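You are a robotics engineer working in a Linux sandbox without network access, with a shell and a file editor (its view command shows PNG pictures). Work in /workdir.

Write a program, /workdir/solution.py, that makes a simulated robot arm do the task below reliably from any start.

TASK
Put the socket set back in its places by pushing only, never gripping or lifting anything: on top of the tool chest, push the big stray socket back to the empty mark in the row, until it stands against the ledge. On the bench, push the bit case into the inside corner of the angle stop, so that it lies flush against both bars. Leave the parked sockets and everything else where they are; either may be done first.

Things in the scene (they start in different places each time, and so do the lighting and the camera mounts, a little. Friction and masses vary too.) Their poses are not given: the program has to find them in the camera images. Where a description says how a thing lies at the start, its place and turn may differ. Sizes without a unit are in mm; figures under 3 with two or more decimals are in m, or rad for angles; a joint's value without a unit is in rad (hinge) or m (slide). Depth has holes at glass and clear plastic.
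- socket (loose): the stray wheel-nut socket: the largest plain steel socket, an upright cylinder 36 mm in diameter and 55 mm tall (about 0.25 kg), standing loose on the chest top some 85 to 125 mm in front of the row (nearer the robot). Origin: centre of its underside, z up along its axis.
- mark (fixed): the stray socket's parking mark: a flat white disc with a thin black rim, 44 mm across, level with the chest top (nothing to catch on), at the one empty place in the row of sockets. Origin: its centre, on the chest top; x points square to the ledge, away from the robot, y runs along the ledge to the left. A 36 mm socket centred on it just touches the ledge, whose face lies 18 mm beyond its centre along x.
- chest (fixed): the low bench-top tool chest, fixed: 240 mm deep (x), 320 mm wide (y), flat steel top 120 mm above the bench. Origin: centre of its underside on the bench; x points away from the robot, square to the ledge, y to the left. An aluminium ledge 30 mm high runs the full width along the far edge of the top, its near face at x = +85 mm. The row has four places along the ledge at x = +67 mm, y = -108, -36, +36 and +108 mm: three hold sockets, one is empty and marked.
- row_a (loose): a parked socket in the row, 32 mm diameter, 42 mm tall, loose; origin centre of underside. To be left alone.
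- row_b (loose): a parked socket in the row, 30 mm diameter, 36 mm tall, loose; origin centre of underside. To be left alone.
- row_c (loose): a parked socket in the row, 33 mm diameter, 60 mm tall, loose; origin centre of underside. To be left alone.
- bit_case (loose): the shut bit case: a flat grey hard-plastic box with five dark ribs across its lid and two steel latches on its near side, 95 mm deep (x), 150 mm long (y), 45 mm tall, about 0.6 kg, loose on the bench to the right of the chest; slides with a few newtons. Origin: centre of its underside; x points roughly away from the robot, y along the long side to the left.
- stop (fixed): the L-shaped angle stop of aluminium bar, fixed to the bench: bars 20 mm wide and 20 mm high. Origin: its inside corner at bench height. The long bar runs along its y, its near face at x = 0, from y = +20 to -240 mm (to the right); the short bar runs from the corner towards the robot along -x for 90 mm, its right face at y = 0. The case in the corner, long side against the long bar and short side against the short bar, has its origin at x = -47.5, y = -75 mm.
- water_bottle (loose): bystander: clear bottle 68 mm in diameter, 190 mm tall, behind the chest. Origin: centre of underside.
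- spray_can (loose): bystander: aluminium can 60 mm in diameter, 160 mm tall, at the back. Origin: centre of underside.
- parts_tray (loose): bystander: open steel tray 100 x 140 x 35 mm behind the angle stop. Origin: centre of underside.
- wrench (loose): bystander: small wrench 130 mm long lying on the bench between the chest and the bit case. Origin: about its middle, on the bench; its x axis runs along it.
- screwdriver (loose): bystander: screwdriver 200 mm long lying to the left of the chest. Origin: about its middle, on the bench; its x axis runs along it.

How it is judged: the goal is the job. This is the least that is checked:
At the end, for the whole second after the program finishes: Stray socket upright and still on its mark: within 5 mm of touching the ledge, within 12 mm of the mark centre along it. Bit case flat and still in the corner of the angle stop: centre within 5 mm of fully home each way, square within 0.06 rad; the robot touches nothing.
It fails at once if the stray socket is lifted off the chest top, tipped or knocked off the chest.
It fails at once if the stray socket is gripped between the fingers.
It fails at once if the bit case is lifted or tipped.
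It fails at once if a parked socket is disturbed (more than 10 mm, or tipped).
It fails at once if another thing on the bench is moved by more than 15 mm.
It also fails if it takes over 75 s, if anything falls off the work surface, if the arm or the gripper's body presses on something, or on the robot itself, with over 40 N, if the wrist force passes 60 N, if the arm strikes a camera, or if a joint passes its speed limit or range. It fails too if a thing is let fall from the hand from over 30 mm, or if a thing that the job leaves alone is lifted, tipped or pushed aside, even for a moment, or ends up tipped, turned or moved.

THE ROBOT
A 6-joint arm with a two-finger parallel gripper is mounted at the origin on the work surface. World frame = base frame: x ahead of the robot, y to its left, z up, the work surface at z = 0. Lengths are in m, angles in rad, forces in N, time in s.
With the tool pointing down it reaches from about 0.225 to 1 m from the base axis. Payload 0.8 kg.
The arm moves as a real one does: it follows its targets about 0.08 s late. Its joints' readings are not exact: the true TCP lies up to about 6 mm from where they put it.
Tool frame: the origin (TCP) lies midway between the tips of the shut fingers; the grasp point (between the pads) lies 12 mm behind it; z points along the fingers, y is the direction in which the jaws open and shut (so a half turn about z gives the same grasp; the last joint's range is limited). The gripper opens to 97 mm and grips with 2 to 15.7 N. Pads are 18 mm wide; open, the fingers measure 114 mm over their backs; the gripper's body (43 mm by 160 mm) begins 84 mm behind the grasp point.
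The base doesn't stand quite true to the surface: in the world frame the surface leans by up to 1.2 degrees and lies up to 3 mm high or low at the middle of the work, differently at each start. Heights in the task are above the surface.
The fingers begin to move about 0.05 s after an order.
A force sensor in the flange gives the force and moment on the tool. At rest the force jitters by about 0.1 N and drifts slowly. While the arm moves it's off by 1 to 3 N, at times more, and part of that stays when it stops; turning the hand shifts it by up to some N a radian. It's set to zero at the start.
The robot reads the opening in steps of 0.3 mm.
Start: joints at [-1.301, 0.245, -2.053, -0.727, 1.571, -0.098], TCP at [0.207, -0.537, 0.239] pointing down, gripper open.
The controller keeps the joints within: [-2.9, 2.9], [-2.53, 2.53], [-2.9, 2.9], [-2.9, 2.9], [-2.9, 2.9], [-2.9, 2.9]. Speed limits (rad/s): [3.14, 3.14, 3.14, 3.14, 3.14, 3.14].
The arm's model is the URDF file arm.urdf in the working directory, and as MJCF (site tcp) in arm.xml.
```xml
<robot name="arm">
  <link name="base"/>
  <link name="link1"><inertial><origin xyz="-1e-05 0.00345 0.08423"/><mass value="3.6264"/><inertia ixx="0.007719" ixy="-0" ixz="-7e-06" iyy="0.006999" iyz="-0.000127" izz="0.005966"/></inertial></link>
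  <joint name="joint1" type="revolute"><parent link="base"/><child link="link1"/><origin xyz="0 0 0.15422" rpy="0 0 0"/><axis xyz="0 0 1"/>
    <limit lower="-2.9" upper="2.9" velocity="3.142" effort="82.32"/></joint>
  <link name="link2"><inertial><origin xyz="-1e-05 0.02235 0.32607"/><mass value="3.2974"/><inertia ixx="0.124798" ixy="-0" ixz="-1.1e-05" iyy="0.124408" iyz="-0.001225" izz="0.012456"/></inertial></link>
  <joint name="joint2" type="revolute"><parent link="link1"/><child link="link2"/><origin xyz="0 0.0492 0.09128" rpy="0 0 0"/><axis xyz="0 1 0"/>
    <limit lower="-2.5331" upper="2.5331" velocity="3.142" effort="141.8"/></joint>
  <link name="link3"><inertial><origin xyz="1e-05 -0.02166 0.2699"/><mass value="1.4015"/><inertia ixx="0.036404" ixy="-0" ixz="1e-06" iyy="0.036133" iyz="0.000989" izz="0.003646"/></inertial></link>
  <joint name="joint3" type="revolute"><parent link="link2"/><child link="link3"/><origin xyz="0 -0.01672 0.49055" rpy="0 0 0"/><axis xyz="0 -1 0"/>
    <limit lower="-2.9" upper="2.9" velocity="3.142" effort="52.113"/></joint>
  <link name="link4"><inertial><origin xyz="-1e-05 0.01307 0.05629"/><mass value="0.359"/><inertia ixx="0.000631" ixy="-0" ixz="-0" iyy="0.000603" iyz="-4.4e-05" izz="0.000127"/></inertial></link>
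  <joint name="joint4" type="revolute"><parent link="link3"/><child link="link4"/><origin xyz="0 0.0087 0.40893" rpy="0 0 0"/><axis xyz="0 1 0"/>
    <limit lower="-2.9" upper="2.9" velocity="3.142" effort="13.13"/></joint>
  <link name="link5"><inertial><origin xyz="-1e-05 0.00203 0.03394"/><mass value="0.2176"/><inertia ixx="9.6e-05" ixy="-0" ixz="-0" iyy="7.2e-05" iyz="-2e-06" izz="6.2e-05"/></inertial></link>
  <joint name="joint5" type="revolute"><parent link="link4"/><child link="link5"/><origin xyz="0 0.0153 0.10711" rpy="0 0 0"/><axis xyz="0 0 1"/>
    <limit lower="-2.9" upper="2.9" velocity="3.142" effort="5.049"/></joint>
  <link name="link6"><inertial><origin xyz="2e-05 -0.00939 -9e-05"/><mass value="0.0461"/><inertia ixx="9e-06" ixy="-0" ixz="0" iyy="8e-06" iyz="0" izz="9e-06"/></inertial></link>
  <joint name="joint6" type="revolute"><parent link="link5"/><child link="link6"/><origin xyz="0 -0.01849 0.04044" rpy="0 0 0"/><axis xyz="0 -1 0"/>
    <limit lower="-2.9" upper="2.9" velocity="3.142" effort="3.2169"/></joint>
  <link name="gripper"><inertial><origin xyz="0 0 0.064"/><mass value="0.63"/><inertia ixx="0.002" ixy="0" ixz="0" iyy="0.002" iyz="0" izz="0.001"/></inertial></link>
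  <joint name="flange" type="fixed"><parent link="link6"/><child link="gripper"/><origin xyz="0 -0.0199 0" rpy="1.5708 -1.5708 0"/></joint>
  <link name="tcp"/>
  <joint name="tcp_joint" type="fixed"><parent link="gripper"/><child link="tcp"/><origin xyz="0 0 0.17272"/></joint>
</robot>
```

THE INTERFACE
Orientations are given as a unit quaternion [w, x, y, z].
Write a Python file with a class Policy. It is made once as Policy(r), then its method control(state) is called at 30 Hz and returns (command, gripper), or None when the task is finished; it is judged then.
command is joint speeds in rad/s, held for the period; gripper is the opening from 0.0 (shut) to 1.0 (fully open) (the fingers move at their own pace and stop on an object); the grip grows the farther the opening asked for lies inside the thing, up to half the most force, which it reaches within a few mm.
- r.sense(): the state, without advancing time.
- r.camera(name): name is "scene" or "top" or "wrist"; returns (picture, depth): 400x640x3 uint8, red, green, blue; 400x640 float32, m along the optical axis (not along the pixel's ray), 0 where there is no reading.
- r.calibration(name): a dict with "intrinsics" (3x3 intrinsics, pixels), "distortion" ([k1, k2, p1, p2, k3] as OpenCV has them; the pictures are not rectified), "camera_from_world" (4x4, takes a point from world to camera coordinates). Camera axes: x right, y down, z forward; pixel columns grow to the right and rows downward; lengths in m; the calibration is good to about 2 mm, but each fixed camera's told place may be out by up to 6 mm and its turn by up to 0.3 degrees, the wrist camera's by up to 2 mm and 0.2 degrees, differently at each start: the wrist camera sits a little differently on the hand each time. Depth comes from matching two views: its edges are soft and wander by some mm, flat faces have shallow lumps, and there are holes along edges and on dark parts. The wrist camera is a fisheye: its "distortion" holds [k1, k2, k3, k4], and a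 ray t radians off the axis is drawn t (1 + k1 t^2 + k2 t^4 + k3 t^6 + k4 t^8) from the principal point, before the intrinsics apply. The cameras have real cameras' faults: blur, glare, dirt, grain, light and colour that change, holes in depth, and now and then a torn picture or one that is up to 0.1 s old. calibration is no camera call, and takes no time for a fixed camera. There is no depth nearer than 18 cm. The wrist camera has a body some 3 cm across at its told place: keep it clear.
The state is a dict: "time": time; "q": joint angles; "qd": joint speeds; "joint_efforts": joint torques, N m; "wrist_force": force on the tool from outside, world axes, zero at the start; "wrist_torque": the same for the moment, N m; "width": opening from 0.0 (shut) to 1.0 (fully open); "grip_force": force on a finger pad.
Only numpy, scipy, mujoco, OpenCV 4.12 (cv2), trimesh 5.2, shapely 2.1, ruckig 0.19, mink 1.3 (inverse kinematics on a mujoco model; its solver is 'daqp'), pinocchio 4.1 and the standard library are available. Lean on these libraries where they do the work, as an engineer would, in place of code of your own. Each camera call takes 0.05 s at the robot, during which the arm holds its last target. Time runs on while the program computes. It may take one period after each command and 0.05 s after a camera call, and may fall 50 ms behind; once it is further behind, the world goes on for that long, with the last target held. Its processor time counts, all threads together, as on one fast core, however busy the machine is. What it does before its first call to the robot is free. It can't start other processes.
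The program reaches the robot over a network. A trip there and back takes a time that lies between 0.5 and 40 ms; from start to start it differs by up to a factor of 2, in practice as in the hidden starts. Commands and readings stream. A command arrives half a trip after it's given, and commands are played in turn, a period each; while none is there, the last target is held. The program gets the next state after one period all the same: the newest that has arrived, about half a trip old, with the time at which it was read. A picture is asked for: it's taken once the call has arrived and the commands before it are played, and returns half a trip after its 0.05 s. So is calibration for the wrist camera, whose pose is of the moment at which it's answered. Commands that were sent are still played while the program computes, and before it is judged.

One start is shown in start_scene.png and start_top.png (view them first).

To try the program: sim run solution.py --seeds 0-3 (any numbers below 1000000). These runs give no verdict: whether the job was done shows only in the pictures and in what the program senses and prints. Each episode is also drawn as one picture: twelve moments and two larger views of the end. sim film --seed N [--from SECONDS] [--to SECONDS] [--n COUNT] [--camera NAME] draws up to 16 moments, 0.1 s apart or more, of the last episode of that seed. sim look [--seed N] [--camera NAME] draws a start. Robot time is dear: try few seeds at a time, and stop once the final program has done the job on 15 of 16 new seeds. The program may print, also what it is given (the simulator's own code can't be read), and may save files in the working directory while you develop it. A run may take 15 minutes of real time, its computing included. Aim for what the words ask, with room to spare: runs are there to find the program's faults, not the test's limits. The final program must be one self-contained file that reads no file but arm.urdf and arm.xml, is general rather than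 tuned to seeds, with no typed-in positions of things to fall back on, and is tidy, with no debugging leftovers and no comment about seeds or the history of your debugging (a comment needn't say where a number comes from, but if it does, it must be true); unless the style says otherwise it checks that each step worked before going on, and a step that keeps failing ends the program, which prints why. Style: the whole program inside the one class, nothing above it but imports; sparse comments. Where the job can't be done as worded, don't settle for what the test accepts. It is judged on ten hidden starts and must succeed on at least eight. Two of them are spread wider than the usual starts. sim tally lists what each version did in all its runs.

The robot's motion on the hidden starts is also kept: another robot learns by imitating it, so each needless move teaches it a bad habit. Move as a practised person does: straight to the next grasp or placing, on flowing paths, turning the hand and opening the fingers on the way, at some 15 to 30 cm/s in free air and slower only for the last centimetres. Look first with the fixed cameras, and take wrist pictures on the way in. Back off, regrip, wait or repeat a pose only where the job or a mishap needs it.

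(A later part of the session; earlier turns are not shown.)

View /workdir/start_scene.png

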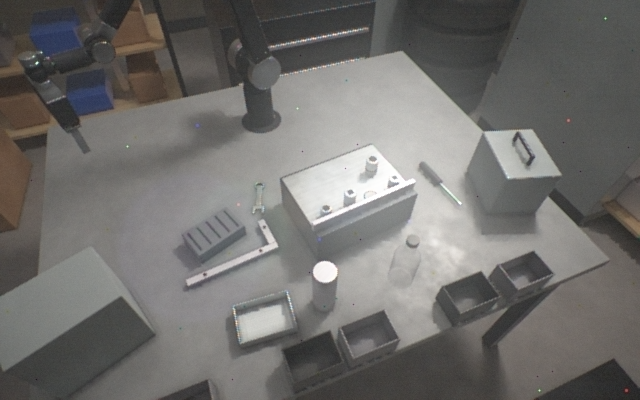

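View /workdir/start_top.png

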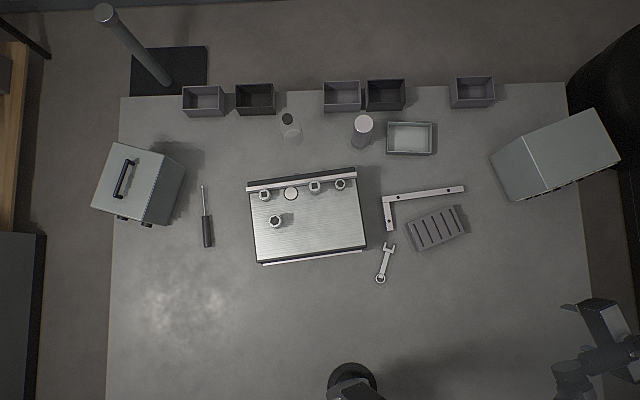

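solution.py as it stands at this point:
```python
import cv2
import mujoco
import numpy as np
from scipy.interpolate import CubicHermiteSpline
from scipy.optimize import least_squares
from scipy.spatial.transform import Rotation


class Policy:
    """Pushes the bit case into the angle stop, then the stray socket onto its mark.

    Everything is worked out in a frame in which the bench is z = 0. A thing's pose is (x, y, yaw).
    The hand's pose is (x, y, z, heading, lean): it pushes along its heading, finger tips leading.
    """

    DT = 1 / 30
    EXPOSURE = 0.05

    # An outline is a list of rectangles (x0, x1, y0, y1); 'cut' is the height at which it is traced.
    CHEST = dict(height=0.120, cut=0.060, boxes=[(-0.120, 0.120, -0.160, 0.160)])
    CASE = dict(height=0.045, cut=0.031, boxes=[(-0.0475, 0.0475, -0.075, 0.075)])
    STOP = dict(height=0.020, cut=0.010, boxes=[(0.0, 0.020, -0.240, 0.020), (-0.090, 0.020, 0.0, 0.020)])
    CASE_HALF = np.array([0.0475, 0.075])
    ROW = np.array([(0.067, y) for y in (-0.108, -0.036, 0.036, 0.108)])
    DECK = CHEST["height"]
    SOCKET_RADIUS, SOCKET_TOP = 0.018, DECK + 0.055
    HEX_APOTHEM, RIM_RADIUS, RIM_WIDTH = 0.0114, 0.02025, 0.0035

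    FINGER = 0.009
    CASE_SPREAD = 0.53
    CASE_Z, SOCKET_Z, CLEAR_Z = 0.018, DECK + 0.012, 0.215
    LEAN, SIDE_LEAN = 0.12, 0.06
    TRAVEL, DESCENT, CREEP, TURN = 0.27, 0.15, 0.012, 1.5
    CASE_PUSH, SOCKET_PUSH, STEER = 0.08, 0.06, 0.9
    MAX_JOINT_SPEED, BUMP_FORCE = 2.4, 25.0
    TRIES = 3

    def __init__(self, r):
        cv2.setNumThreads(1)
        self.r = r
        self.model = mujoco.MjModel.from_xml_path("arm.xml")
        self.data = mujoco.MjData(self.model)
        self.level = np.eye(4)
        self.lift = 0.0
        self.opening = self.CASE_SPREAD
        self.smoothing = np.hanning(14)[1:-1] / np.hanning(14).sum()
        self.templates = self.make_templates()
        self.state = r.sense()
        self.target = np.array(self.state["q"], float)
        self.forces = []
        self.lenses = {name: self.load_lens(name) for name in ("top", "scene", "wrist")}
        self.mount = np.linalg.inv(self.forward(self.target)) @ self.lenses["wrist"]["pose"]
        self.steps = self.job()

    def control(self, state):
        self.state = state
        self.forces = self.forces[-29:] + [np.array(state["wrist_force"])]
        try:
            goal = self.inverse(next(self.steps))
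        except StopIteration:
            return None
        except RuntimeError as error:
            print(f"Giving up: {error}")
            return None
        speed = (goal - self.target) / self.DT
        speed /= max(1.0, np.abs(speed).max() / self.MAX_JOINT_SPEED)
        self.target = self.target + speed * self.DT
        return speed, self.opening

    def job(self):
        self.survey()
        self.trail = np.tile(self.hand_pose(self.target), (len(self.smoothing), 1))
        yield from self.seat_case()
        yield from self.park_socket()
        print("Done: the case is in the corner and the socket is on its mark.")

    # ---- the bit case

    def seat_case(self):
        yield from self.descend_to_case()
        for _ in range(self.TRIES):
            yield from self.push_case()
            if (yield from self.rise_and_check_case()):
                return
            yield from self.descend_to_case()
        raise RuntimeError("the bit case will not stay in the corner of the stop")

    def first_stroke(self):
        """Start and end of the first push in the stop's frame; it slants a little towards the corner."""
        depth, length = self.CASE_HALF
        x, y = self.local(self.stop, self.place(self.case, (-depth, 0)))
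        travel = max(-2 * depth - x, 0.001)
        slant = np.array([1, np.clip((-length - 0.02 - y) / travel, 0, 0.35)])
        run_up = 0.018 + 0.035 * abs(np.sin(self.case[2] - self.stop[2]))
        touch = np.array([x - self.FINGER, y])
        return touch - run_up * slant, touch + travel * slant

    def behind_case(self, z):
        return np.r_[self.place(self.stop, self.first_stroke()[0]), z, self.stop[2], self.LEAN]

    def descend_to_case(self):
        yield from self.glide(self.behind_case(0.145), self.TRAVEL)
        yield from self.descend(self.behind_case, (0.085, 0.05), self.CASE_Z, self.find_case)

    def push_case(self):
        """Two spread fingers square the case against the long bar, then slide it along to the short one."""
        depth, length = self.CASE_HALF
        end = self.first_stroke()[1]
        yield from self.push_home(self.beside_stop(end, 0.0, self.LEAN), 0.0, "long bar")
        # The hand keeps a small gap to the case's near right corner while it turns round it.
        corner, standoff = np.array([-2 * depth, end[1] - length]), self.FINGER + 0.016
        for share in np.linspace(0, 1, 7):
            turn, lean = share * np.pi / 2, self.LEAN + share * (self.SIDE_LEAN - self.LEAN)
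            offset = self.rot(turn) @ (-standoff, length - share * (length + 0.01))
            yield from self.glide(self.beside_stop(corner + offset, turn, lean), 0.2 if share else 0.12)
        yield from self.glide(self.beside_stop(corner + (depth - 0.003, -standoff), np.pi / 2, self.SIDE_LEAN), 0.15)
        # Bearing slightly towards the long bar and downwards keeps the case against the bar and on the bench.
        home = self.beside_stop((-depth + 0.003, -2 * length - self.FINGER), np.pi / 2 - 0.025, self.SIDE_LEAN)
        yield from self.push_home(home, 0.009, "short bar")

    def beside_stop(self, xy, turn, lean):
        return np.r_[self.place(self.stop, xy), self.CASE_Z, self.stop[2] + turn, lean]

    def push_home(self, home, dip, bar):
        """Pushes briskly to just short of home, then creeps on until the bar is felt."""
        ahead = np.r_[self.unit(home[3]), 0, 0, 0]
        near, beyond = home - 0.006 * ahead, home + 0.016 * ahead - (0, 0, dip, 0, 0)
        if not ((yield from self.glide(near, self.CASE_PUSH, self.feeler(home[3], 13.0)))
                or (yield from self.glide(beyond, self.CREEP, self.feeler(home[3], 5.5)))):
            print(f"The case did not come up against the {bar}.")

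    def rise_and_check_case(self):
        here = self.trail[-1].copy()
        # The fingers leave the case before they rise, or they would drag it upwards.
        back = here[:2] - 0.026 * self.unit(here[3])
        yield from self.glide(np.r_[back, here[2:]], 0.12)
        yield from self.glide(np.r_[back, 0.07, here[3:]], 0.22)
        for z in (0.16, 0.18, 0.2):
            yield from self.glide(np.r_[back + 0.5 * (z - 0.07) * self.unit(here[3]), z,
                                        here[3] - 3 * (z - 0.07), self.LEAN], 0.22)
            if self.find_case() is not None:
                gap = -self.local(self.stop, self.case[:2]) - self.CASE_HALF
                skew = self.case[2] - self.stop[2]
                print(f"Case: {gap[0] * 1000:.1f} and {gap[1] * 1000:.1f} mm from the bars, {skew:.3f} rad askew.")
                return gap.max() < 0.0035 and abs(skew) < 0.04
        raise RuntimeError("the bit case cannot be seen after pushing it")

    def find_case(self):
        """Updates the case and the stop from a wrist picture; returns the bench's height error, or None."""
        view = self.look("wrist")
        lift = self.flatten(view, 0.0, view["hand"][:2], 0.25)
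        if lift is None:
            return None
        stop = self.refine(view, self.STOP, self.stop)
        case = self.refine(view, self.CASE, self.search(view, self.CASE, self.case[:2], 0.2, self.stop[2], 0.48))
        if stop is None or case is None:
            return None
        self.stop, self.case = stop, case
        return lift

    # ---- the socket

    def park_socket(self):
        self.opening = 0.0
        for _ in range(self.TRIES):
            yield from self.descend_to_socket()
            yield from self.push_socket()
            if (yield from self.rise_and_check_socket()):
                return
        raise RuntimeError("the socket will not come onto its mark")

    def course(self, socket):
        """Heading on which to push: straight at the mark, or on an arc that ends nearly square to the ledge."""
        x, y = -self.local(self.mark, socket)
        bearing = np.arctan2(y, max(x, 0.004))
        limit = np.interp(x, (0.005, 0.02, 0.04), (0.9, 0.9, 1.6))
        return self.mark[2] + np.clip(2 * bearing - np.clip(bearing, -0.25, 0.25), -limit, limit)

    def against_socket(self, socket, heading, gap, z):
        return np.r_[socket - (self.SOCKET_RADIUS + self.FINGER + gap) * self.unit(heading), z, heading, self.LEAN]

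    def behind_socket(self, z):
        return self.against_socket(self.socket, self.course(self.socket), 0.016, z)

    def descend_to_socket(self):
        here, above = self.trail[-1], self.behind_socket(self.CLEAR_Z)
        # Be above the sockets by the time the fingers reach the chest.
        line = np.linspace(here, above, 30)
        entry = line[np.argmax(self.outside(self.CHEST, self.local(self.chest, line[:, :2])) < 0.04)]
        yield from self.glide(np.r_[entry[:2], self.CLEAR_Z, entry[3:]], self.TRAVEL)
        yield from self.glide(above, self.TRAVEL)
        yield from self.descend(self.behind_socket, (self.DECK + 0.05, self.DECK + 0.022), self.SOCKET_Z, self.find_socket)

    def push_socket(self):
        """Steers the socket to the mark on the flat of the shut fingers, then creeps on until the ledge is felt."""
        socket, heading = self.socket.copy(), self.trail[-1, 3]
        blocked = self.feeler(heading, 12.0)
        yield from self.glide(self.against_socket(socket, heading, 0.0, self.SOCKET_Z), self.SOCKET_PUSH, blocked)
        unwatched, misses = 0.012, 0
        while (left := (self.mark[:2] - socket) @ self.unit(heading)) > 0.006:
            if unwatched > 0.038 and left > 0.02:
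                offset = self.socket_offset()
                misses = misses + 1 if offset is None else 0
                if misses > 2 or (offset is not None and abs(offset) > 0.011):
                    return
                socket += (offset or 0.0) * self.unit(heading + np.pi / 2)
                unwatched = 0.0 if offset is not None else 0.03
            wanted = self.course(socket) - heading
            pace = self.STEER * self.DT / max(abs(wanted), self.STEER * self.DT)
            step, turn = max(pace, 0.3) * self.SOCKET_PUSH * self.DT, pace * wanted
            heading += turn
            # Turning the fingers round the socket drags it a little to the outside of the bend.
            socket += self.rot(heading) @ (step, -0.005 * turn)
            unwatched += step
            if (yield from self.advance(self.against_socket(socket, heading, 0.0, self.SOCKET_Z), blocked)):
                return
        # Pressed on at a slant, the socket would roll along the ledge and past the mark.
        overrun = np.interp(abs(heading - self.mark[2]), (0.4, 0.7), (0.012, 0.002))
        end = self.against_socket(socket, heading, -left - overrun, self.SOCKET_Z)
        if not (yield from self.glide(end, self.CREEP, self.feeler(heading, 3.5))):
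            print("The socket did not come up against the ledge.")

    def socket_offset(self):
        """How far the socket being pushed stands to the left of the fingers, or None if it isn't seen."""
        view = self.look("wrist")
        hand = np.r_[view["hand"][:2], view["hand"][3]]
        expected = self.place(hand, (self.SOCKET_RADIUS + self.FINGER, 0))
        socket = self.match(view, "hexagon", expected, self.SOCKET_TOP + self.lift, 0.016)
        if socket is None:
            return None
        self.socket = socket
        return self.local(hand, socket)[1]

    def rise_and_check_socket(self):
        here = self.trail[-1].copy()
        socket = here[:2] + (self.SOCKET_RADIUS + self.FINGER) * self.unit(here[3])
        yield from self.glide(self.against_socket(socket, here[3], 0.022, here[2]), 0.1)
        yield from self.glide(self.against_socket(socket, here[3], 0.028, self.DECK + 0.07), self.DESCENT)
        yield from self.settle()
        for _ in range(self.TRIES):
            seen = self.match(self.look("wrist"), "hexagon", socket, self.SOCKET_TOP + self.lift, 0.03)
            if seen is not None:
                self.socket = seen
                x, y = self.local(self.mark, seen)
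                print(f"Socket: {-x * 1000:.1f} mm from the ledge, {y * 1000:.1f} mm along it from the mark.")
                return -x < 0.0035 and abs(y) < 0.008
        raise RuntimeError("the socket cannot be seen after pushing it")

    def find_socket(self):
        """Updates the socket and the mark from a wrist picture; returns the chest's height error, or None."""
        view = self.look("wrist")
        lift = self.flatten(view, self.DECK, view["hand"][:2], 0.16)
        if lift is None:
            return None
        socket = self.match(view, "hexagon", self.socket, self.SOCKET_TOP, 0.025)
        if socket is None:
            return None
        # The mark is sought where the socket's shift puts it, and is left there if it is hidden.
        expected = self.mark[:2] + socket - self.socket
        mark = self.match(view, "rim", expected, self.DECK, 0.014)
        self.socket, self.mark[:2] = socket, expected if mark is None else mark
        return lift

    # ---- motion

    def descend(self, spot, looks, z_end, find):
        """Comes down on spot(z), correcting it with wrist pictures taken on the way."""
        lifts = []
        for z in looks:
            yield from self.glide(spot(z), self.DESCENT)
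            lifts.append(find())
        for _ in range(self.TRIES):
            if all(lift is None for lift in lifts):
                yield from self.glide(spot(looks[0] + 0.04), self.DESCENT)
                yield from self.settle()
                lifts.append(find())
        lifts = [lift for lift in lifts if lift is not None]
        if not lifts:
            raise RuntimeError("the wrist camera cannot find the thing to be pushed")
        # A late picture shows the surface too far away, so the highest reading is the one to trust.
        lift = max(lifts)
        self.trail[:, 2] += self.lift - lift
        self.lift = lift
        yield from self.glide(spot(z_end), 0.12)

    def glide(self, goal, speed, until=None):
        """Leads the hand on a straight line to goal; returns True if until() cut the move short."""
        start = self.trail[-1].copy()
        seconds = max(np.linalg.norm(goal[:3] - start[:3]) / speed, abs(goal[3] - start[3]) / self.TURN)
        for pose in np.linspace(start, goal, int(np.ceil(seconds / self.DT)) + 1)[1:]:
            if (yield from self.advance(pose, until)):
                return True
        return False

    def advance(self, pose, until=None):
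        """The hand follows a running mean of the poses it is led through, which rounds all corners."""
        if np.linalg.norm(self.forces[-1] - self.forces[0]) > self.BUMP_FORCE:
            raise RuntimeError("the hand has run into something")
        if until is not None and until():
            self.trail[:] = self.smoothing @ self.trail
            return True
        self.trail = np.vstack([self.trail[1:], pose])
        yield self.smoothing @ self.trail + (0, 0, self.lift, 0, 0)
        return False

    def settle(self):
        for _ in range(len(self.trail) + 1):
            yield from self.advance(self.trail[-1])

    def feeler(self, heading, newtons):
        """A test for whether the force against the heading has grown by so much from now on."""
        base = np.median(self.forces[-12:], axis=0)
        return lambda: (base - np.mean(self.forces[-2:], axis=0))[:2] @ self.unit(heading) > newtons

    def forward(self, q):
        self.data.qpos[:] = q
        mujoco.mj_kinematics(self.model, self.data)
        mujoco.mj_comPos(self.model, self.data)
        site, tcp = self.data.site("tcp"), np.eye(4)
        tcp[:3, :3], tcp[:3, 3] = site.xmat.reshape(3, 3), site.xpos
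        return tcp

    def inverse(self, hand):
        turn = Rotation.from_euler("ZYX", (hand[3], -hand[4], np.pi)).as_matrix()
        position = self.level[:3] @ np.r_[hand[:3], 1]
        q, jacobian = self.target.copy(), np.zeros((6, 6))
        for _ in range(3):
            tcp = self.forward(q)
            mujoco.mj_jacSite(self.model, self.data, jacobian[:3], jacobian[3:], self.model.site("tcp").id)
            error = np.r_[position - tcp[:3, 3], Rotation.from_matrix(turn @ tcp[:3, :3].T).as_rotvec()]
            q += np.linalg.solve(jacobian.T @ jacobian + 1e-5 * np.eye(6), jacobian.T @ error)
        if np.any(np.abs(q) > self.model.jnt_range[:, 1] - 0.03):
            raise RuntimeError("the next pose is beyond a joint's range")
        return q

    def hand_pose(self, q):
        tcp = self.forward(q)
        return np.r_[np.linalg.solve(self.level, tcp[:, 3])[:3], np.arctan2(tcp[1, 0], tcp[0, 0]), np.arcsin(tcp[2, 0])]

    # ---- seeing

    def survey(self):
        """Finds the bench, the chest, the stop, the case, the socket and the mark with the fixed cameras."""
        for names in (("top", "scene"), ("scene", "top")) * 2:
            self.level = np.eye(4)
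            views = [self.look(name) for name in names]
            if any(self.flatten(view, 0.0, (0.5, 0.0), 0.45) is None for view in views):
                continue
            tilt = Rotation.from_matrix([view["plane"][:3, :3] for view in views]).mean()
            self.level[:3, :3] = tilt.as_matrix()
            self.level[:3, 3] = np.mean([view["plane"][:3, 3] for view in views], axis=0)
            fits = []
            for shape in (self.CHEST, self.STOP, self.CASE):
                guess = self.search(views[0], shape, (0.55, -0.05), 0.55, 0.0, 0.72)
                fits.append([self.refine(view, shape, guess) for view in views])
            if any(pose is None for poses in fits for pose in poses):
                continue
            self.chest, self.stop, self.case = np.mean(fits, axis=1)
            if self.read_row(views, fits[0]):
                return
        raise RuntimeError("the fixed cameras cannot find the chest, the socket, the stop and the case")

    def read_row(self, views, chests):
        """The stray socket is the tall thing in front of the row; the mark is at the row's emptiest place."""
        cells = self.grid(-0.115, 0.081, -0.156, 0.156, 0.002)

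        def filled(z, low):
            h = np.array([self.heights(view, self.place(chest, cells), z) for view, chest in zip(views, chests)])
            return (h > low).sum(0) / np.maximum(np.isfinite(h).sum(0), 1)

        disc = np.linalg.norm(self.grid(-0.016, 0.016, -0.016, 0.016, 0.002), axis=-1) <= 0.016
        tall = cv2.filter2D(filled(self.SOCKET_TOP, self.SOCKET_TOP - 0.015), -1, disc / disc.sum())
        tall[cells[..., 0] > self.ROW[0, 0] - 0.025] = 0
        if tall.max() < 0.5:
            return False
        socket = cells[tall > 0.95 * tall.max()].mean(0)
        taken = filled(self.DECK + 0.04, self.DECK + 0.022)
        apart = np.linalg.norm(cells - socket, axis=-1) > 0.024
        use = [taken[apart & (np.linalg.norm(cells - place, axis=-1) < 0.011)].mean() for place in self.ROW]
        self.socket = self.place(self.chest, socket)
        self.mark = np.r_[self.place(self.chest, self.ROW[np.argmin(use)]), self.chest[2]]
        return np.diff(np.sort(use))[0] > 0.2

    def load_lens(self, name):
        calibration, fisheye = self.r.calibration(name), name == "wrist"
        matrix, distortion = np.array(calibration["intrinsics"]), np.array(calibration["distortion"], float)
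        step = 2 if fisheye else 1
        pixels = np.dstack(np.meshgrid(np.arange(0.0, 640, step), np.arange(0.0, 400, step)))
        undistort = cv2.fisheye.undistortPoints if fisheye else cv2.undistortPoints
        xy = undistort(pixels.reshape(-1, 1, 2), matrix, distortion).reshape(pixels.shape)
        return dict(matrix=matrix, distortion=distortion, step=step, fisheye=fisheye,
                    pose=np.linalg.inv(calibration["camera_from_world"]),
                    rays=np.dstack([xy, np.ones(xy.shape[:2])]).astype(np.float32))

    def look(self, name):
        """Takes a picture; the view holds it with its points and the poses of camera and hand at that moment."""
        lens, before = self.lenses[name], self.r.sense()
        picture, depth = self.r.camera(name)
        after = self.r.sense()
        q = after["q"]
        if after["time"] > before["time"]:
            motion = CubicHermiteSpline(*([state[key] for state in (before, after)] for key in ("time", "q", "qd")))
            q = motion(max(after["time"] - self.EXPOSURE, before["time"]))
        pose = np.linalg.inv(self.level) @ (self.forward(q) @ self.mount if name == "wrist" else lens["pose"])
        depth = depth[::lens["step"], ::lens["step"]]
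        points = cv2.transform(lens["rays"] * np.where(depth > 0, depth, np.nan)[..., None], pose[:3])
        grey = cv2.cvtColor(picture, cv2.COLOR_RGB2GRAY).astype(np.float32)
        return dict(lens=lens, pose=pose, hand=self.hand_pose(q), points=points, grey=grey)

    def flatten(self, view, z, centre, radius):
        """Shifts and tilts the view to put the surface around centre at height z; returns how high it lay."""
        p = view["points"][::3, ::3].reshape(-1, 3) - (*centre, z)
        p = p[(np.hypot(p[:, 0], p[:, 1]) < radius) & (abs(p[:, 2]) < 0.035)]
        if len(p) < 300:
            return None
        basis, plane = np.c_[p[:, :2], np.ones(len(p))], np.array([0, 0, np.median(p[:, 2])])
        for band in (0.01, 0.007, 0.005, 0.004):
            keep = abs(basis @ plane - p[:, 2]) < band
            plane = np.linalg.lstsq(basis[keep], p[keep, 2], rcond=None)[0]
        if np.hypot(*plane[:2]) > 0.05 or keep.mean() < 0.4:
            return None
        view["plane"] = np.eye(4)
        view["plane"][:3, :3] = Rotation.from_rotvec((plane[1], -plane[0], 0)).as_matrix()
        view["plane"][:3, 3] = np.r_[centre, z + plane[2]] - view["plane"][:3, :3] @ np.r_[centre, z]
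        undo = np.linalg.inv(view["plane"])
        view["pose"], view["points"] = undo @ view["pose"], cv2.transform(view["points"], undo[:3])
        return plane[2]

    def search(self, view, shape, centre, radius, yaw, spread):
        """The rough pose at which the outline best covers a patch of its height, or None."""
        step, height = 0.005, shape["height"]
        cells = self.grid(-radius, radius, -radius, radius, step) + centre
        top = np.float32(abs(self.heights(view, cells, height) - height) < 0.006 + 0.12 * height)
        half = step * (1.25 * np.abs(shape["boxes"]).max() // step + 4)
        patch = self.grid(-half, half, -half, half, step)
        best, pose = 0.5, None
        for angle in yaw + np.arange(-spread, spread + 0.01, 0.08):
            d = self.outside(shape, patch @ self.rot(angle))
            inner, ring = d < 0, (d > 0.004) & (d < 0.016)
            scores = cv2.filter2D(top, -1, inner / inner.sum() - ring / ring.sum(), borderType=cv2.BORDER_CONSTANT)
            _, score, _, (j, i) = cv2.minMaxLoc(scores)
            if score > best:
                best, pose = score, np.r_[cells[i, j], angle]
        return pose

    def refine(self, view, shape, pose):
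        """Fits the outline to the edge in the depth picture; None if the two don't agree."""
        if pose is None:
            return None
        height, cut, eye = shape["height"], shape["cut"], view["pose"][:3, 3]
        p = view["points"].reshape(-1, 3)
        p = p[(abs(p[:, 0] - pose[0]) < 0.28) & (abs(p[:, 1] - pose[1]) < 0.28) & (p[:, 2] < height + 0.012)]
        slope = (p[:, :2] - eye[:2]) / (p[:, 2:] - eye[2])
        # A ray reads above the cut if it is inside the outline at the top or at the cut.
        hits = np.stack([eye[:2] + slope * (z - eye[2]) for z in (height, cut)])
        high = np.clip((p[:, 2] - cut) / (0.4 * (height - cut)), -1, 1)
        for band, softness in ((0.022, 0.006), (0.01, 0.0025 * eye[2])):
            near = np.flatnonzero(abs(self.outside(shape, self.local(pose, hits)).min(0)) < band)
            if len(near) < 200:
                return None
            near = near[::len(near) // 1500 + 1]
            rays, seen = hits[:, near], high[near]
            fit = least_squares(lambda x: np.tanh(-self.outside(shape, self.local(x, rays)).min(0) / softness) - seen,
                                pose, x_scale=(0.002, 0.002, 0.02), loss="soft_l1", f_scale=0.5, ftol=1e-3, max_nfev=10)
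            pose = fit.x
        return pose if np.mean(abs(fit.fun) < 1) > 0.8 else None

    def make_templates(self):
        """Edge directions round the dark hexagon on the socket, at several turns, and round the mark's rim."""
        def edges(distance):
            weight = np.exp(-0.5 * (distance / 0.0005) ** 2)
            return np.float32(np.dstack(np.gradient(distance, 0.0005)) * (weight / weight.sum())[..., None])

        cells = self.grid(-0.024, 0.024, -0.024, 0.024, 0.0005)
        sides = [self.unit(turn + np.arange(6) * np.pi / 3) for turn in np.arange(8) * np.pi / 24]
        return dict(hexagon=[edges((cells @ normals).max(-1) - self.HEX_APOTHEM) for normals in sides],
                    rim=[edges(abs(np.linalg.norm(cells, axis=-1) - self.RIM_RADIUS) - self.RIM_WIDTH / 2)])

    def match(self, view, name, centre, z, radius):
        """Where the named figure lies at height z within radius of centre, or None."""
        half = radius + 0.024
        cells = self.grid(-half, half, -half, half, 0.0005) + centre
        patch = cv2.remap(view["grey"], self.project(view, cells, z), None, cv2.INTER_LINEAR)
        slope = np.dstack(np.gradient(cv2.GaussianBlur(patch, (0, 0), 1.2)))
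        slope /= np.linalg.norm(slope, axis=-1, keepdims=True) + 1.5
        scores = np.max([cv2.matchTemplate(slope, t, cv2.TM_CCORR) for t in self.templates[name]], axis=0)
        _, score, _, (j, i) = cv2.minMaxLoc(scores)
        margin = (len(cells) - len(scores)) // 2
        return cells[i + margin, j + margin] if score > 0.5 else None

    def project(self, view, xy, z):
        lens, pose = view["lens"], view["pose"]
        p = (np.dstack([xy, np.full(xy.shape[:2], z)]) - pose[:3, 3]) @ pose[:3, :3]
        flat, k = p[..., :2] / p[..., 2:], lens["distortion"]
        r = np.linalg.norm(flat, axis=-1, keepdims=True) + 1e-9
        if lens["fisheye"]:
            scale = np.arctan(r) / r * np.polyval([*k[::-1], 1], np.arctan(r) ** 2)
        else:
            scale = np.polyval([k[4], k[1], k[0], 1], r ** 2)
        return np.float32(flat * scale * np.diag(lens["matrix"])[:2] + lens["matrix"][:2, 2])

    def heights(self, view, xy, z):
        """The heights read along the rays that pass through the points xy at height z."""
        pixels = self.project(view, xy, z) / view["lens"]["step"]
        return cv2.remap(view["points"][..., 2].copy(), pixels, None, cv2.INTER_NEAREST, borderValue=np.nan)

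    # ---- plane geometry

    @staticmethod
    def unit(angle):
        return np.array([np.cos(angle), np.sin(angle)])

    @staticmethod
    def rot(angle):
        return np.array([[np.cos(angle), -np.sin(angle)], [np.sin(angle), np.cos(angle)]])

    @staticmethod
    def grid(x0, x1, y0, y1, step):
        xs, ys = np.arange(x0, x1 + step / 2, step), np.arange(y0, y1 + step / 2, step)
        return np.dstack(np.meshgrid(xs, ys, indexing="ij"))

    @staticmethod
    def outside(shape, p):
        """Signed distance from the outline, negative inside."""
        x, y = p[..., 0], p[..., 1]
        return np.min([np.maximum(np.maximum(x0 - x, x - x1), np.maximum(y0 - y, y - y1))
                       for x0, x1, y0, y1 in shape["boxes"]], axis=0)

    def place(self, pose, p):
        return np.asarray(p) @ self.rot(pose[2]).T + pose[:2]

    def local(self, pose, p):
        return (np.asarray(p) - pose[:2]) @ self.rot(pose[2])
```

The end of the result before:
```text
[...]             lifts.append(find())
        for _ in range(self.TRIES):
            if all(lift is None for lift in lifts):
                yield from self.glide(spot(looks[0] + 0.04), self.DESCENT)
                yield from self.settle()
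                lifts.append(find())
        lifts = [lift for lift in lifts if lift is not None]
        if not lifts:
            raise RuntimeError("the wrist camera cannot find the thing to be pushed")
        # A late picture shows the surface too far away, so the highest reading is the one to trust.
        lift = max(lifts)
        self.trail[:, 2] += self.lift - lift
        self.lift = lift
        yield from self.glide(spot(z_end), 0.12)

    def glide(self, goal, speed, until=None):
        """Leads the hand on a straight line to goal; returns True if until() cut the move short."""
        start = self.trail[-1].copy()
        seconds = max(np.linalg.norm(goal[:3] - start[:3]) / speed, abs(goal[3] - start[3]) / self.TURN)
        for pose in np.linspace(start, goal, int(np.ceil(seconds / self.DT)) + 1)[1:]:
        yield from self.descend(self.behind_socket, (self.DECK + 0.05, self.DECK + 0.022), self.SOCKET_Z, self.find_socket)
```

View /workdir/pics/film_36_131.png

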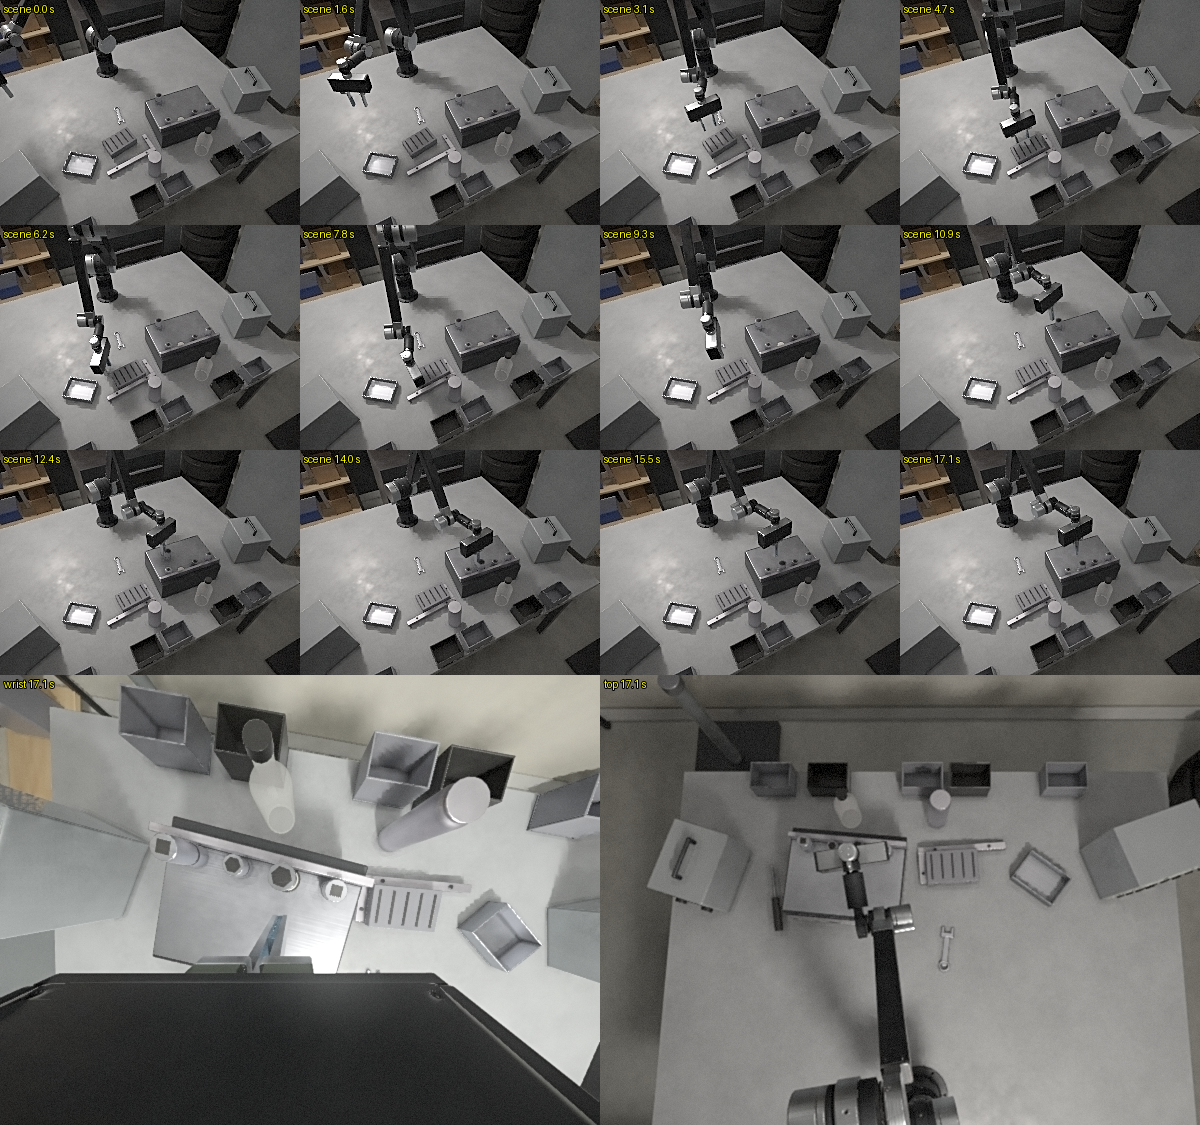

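```bash
cd /workdir; python - <<'E'
s=open('solution.py').read()
def rep(a,b):
    global s
    assert s.count(a)==1,a
    s=s.replace(a,b)
rep("""        yield from self.descend_to_case()
        for _ in range(self.TRIES):
            yield from self.push_case()
            if (yield from self.rise_and_check_case()):
                return
            yield from self.descend_to_case()
""","""        for _ in range(self.TRIES):
            yield from self.glide(self.behind_case(0.145), self.TRAVEL)
            yield from self.descend(self.behind_case, (0.085, 0.05), self.CASE_Z, self.find_case)
            yield from self.push_case()
            if (yield from self.rise_and_check_case()):
                return
""")
rep("""    def descend_to_case(self):
        yield from self.glide(self.behind_case(0.145), self.TRAVEL)
        yield from self.descend(self.behind_case, (0.085, 0.05), self.CASE_Z, self.find_case)

""","")
rep("""        yield from self.push_home(self.beside_stop(end, 0.0, self.LEAN), 0.0, "long bar")
""","""        if not (yield from self.push_home(self.beside_stop(end, 0.0, self.LEAN), 0.0, "long bar")):
            return
""")
rep("then creeps on until the bar is felt.","then creeps on; returns whether the bar was felt there.")
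rep("""        if not ((yield from self.glide(near, self.CASE_PUSH, self.feeler(home[3], 13.0)))
                or (yield from self.glide(beyond, self.CREEP, self.feeler(home[3], 5.5)))):
            print(f"The case did not come up against the {bar}.")
""","""        felt = ((yield from self.glide(near, self.CASE_PUSH, self.feeler(home[3], 13.0)))
                or (yield from self.glide(beyond, self.CREEP, self.feeler(home[3], 5.5))))
        if felt and (home - self.trail[-1]) @ ahead < 0.005:
            return True
        print(f"The case did not come up against the {bar}.")
        return False
""")
rep("""        yield from self.descend(self.behind_socket, (self.DECK + 0.05, self.DECK + 0.022), self.SOCKET_Z, self.find_socket)
""","""        looks = (self.DECK + 0.05, self.DECK + 0.022)
        yield from self.descend(self.behind_socket, looks, self.SOCKET_Z, self.find_socket)
""")
rep("    FINGER = 0.009\n    CASE_SPREAD = 0.53\n","    FINGER = 0.009  # from the TCP to the pushing face\n    CASE_SPREAD = 0.53\n")
rep("""    TRAVEL, DESCENT, CREEP, TURN = 0.27, 0.15, 0.012, 1.5
    CASE_PUSH, SOCKET_PUSH, STEER = 0.08, 0.06, 0.9
""","""    TRAVEL, DESCENT, CASE_PUSH, SOCKET_PUSH, CREEP = 0.27, 0.15, 0.08, 0.06, 0.012  # m/s
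    TURN, STEER = 1.5, 0.9  # rad/s
""")
rep("""        self.level = np.eye(4)
        self.lift = 0.0
""","""        self.level = np.eye(4)  # world from bench frame
        self.lift = 0.0  # how much higher the wrist camera finds the surface than the fixed cameras did
        self.chest = self.stop = self.case = self.socket = self.mark = self.trail = None
""")
open('solution.py','w').write(s)
E
sim run solution.py --seeds 500-503 | tee f1.txt; sim run solution.py --seeds 504-507 | tee f2.txt
```

```text
seed 500: ran (15.53 s, 0.29 s of it while the program computed)
  peaks (forces smoothed over 0.04 s; joint_speed as a share of its limit): {'wrist_N': 12.09, 'joint_speed': 0.57}
  printed:
    Case: -0.2 and -0.3 mm from the bars, 0.001 rad askew.
    Socket: -1.8 mm from the ledge, -1.0 mm along it from the mark.
    Done: the case is in the corner and the socket is on its mark.
seed 501: ran (17.22 s, 0.3 s of it while the program computed)
  peaks (forces smoothed over 0.04 s; joint_speed as a share of its limit): {'wrist_N': 14.9, 'joint_speed': 0.5}
  printed:
    Case: -0.4 and 0.4 mm from the bars, -0.003 rad askew.
    Socket: -1.0 mm from the ledge, -1.2 mm along it from the mark.
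    Done: the case is in the corner and the socket is on its mark.
seed 502: ran (18.22 s, 0.28 s of it while the program computed)
  peaks (forces smoothed over 0.04 s; joint_speed as a share of its limit): {'wrist_N': 16.24, 'joint_speed': 0.55}
  printed:
    Case: 0.1 and -0.5 mm from the bars, -0.001 rad askew.
    Socket: -2.8 mm from the ledge, -2.4 mm along it from the mark.
    Done: the case is in the corner and the socket is on its mark.
seed 503: ran (17.41 s, 0.28 s of it while the program computed)
  peaks (forces smoothed over 0.04 s; joint_speed as a share of its limit): {'wrist_N': 13.3, 'joint_speed': 0.65}
  printed:
    Case: -0.2 and -0.1 mm from the bars, -0.011 rad askew.
    Socket: -1.9 mm from the ledge, -3.3 mm along it from the mark.
    Done: the case is in the corner and the socket is on its mark.
seed 500 drawn, picture: /workdir/pics/film_42_500.png
seed 501 drawn, picture: /workdir/pics/film_42_501.png
seed 502 drawn, picture: /workdir/pics/film_42_502.png
seed 503 drawn, picture: /workdir/pics/film_42_503.png
4 run
seed 504: ran (15.73 s, 0.31 s of it while the program computed)
  peaks (forces smoothed over 0.04 s; joint_speed as a share of its limit): {'wrist_N': 12.32, 'joint_speed': 0.48}
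  printed:
    Case: -0.1 and -0.5 mm from the bars, -0.003 rad askew.
    Socket: -1.3 mm from the ledge, 0.5 mm along it from the mark.
    Done: the case is in the corner and the socket is on its mark.
seed 505: ran (16.27 s, 0.33 s of it while the program computed)
  peaks (forces smoothed over 0.04 s; joint_speed as a share of its limit): {'wrist_N': 16.72, 'joint_speed': 0.5}
  printed:
    Case: 0.0 and -0.1 mm from the bars, -0.005 rad askew.
    Socket: -1.0 mm from the ledge, -0.7 mm along it from the mark.
    Done: the case is in the corner and the socket is on its mark.
seed 506: ran (15.06 s, 0.3 s of it while the program computed)
  peaks (forces smoothed over 0.04 s; joint_speed as a share of its limit): {'wrist_N': 12.55, 'joint_speed': 0.5}
  printed:
    Case: 0.2 and 0.0 mm from the bars, -0.008 rad askew.
    Socket: -1.7 mm from the ledge, -1.6 mm along it from the mark.
    Done: the case is in the corner and the socket is on its mark.
seed 507: ran (17.11 s, 0.28 s of it while the program computed)
  peaks (forces smoothed over 0.04 s; joint_speed as a share of its limit): {'wrist_N': 14.69, 'joint_speed': 0.49}
  printed:
    Case: -0.2 and 0.0 mm from the bars, 0.001 rad askew.
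    Socket: -0.6 mm from the ledge, -0.8 mm along it from the mark.
    Done: the case is in the corner and the socket is on its mark.
seed 504 drawn, picture: /workdir/pics/film_46_504.png
seed 505 drawn, picture: /workdir/pics/film_46_505.png
seed 506 drawn, picture: /workdir/pics/film_46_506.png
seed 507 drawn, picture: /workdir/pics/film_46_507.png
4 run
```

```bash
cd /workdir; sim run solution.py --seeds 508-511 | tee f3.txt | grep -v drawn; sim run solution.py --seeds 512-515 | tee f4.txt | grep -v drawn
python - <<'E'
import re,cv2,numpy as np
fs=re.findall(r'/workdir/pics/\S+png',''.join(open(f'f{i}.txt').read() for i in (1,2,3,4)))
for k in (0,1):
    o=[]
    for f in fs[8*k:8*k+8]:
        a=cv2.imread(f);t=np.hstack([a[:225,:300],a[450:675,900:]]);w=cv2.resize(a[675:1000,:600],(415,225))
        o.append(np.hstack([t,w]))
    cv2.imwrite(f'end{k}.png',np.vstack([np.hstack(o[i:i+2]) for i in range(0,8,2)]))
E
sim tally | tail -8
```

View /workdir/end0.png

View /workdir/end1.png

```text
seed 508: ran (17.19 s, 0.33 s of it while the program computed)
  peaks (forces smoothed over 0.04 s; joint_speed as a share of its limit): {'wrist_N': 13.93, 'joint_speed': 0.48}
  printed:
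    Case: -0.4 and -0.5 mm from the bars, -0.001 rad askew.
    Socket: -0.8 mm from the ledge, 0.2 mm along it from the mark.
    Done: the case is in the corner and the socket is on its mark.
seed 509: ran (16.44 s, 0.33 s of it while the program computed)
  peaks (forces smoothed over 0.04 s; joint_speed as a share of its limit): {'wrist_N': 14.5, 'joint_speed': 0.48}
  printed:
    Case: 0.1 and -0.2 mm from the bars, -0.004 rad askew.
    Socket: -0.8 mm from the ledge, 0.5 mm along it from the mark.
    Done: the case is in the corner and the socket is on its mark.
seed 510: ran (17.74 s, 0.53 s of it while the program computed)
  peaks (forces smoothed over 0.04 s; joint_speed as a share of its limit): {'wrist_N': 11.54, 'joint_speed': 0.64}
  printed:
    Case: 0.2 and -0.3 mm from the bars, 0.000 rad askew.
    Socket: -2.7 mm from the ledge, -3.7 mm along it from the mark.
    Done: the case is in the corner and the socket is on its mark.
seed 511: ran (17.55 s, 0.33 s of it while the program computed)
  peaks (forces smoothed over 0.04 s; joint_speed as a share of its limit): {'wrist_N': 12.34, 'joint_speed': 0.64}
  printed:
    Case: -0.1 and -0.3 mm from the bars, 0.002 rad askew.
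    Socket: -0.7 mm from the ledge, -2.6 mm along it from the mark.
    Done: the case is in the corner and the socket is on its mark.
4 run
seed 512: ran (16.56 s, 0.25 s of it while the program computed)
  peaks (forces smoothed over 0.04 s; joint_speed as a share of its limit): {'wrist_N': 13.68, 'joint_speed': 0.49}
  printed:
    Case: -0.3 and 0.1 mm from the bars, 0.000 rad askew.
    Socket: -0.6 mm from the ledge, 2.1 mm along it from the mark.
    Done: the case is in the corner and the socket is on its mark.
seed 513: ran (17.02 s, 0.26 s of it while the program computed)
  peaks (forces smoothed over 0.04 s; joint_speed as a share of its limit): {'wrist_N': 13.09, 'joint_speed': 0.48}
  printed:
    Case: -0.7 and -0.9 mm from the bars, -0.005 rad askew.
    Socket: -2.5 mm from the ledge, -1.4 mm along it from the mark.
    Done: the case is in the corner and the socket is on its mark.
seed 514: ran (17.07 s, 0.31 s of it while the program computed)
  peaks (forces smoothed over 0.04 s; joint_speed as a share of its limit): {'wrist_N': 9.9, 'joint_speed': 0.52}
  printed:
    Case: 0.0 and -0.2 mm from the bars, 0.001 rad askew.
    Socket: -1.2 mm from the ledge, -2.0 mm along it from the mark.
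    Done: the case is in the corner and the socket is on its mark.
seed 515: ran (16.85 s, 0.33 s of it while the program computed)
  peaks (forces smoothed over 0.04 s; joint_speed as a share of its limit): {'wrist_N': 13.91, 'joint_speed': 0.49}
  printed:
    Case: 0.0 and -0.4 mm from the bars, 0.000 rad askew.
    Socket: -2.1 mm from the ledge, 1.5 mm along it from the mark.
    Done: the case is in the corner and the socket is on its mark.
4 run
version 4, dev.py: 2 runs, on seeds 0-1; peak wrist force 18 N, highest fall 7 mm, largest shift of a thing to be left alone 0 mm
version 5, dev.py: 4 runs, on seeds 2-5; peak wrist force 15 N, highest fall 0 mm, largest shift of a thing to be left alone 0 mm
version 6, dev.py: 4 runs, on seeds 4-7; peak wrist force 14 N, highest fall 0 mm, largest shift of a thing to be left alone 0 mm
version 7, fault.py: 2 runs, on seeds 20-21; peak wrist force 13 N, highest fall 0 mm, largest shift of a thing to be left alone 0 mm
version 8, fault.py: 1 runs, on seeds 20; peak wrist force 14 N, highest fall 0 mm, largest shift of a thing to be left alone 0 mm
version 9, dev.py: 3 runs, on seeds 4-6; peak wrist force 13 N, highest fall 0 mm, largest shift of a thing to be left alone 0 mm
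version 10, dev.py: 4 runs, on seeds 102,129,131,147; peak wrist force 15 N, highest fall 0 mm, largest shift of a thing to be left alone 0 mm
version 11, solution.py as it stands: 16 runs, on seeds 500-515; peak wrist force 17 N, highest fall 0 mm, largest shift of a thing to be left alone 0 mm
```

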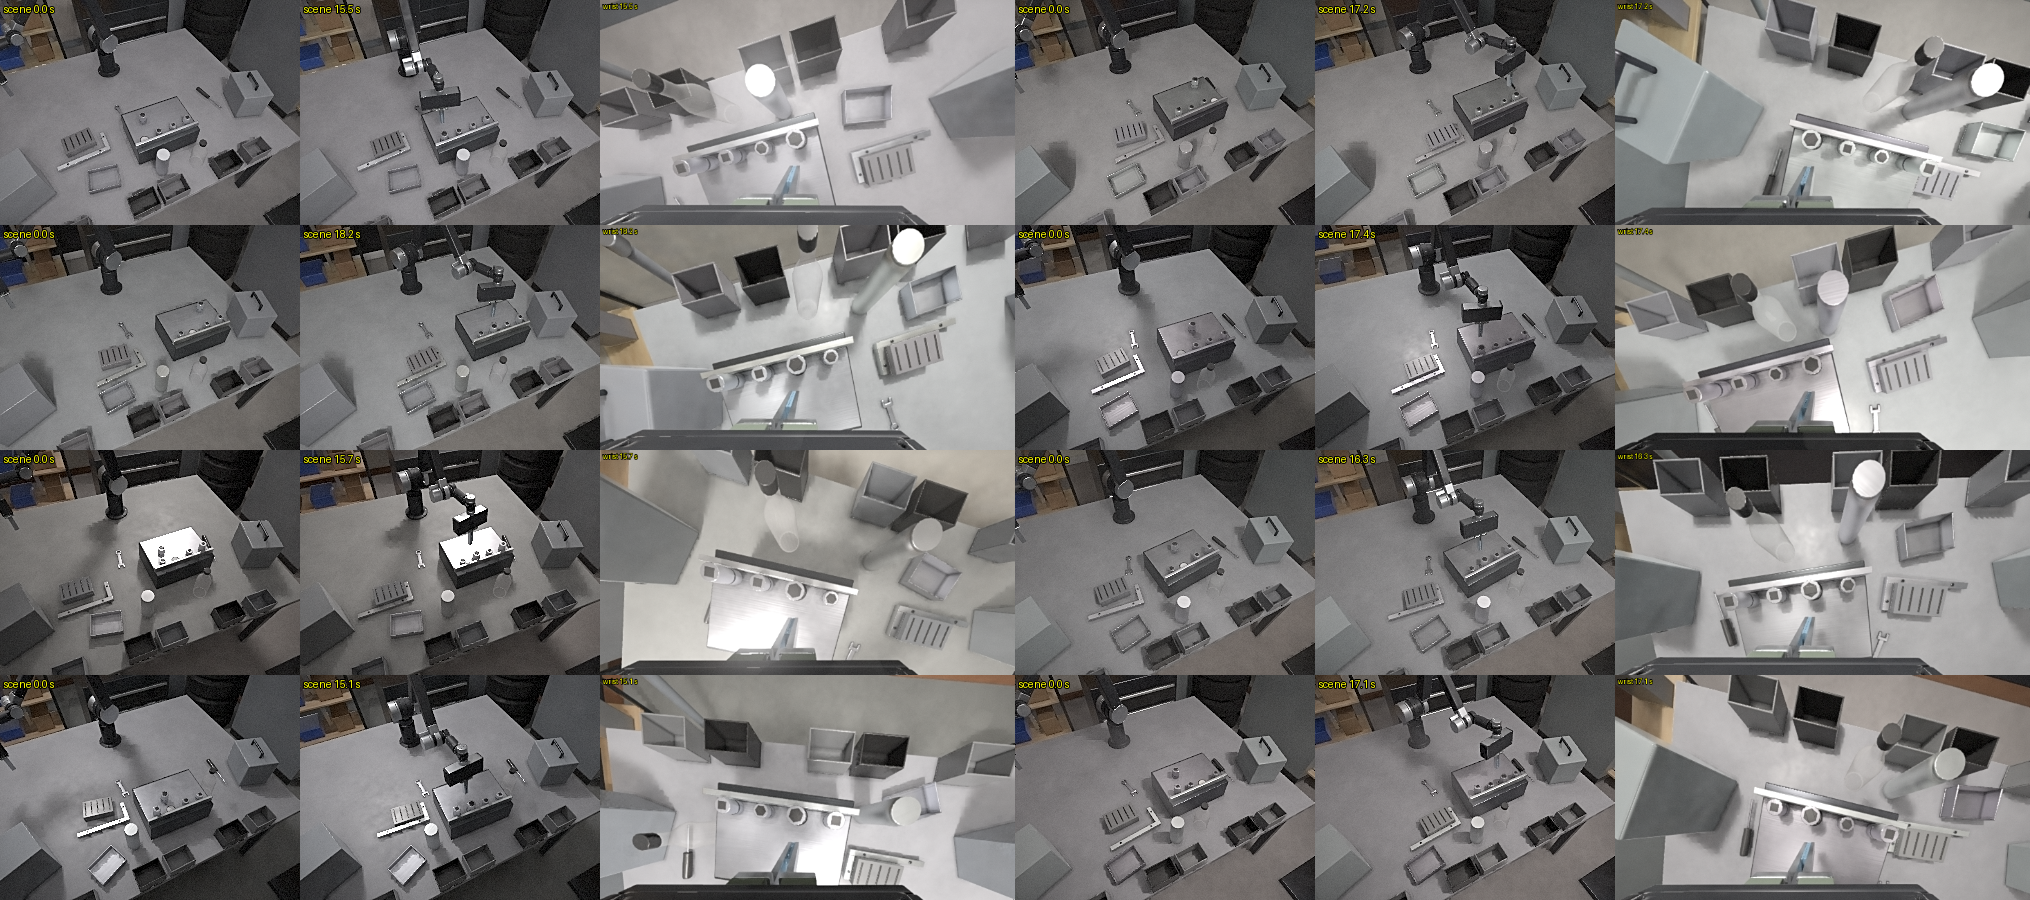

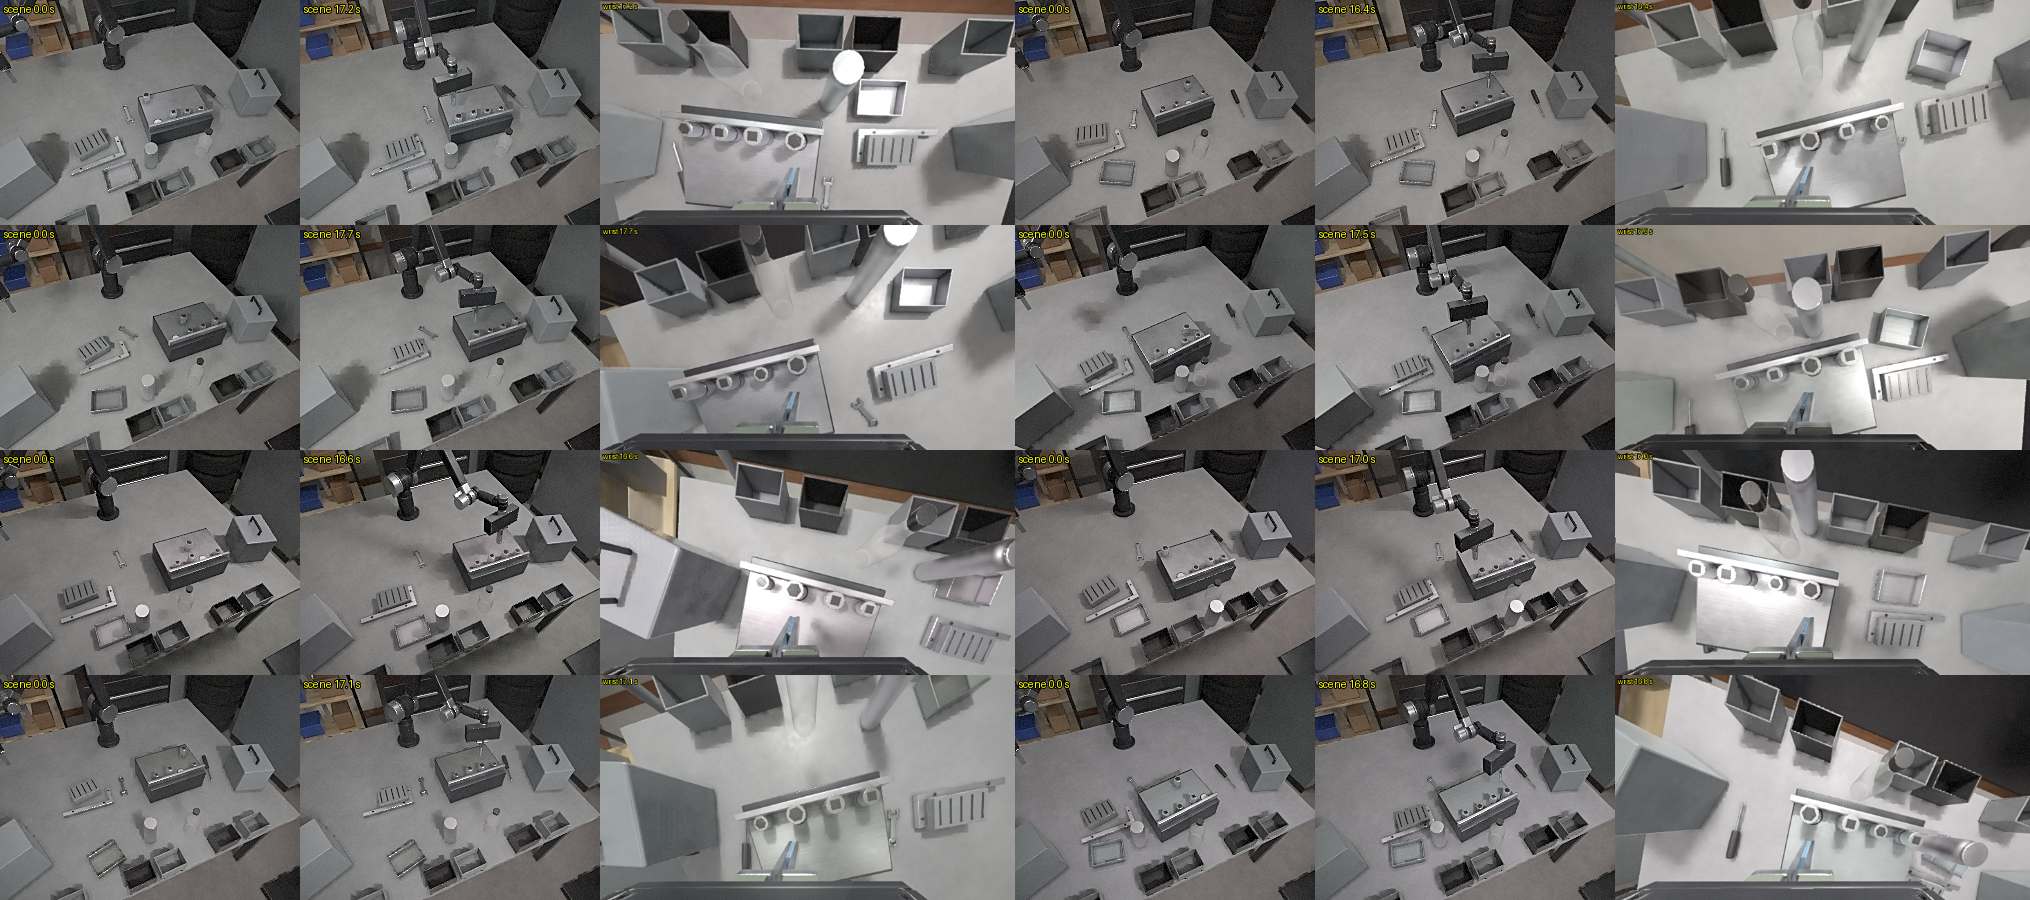

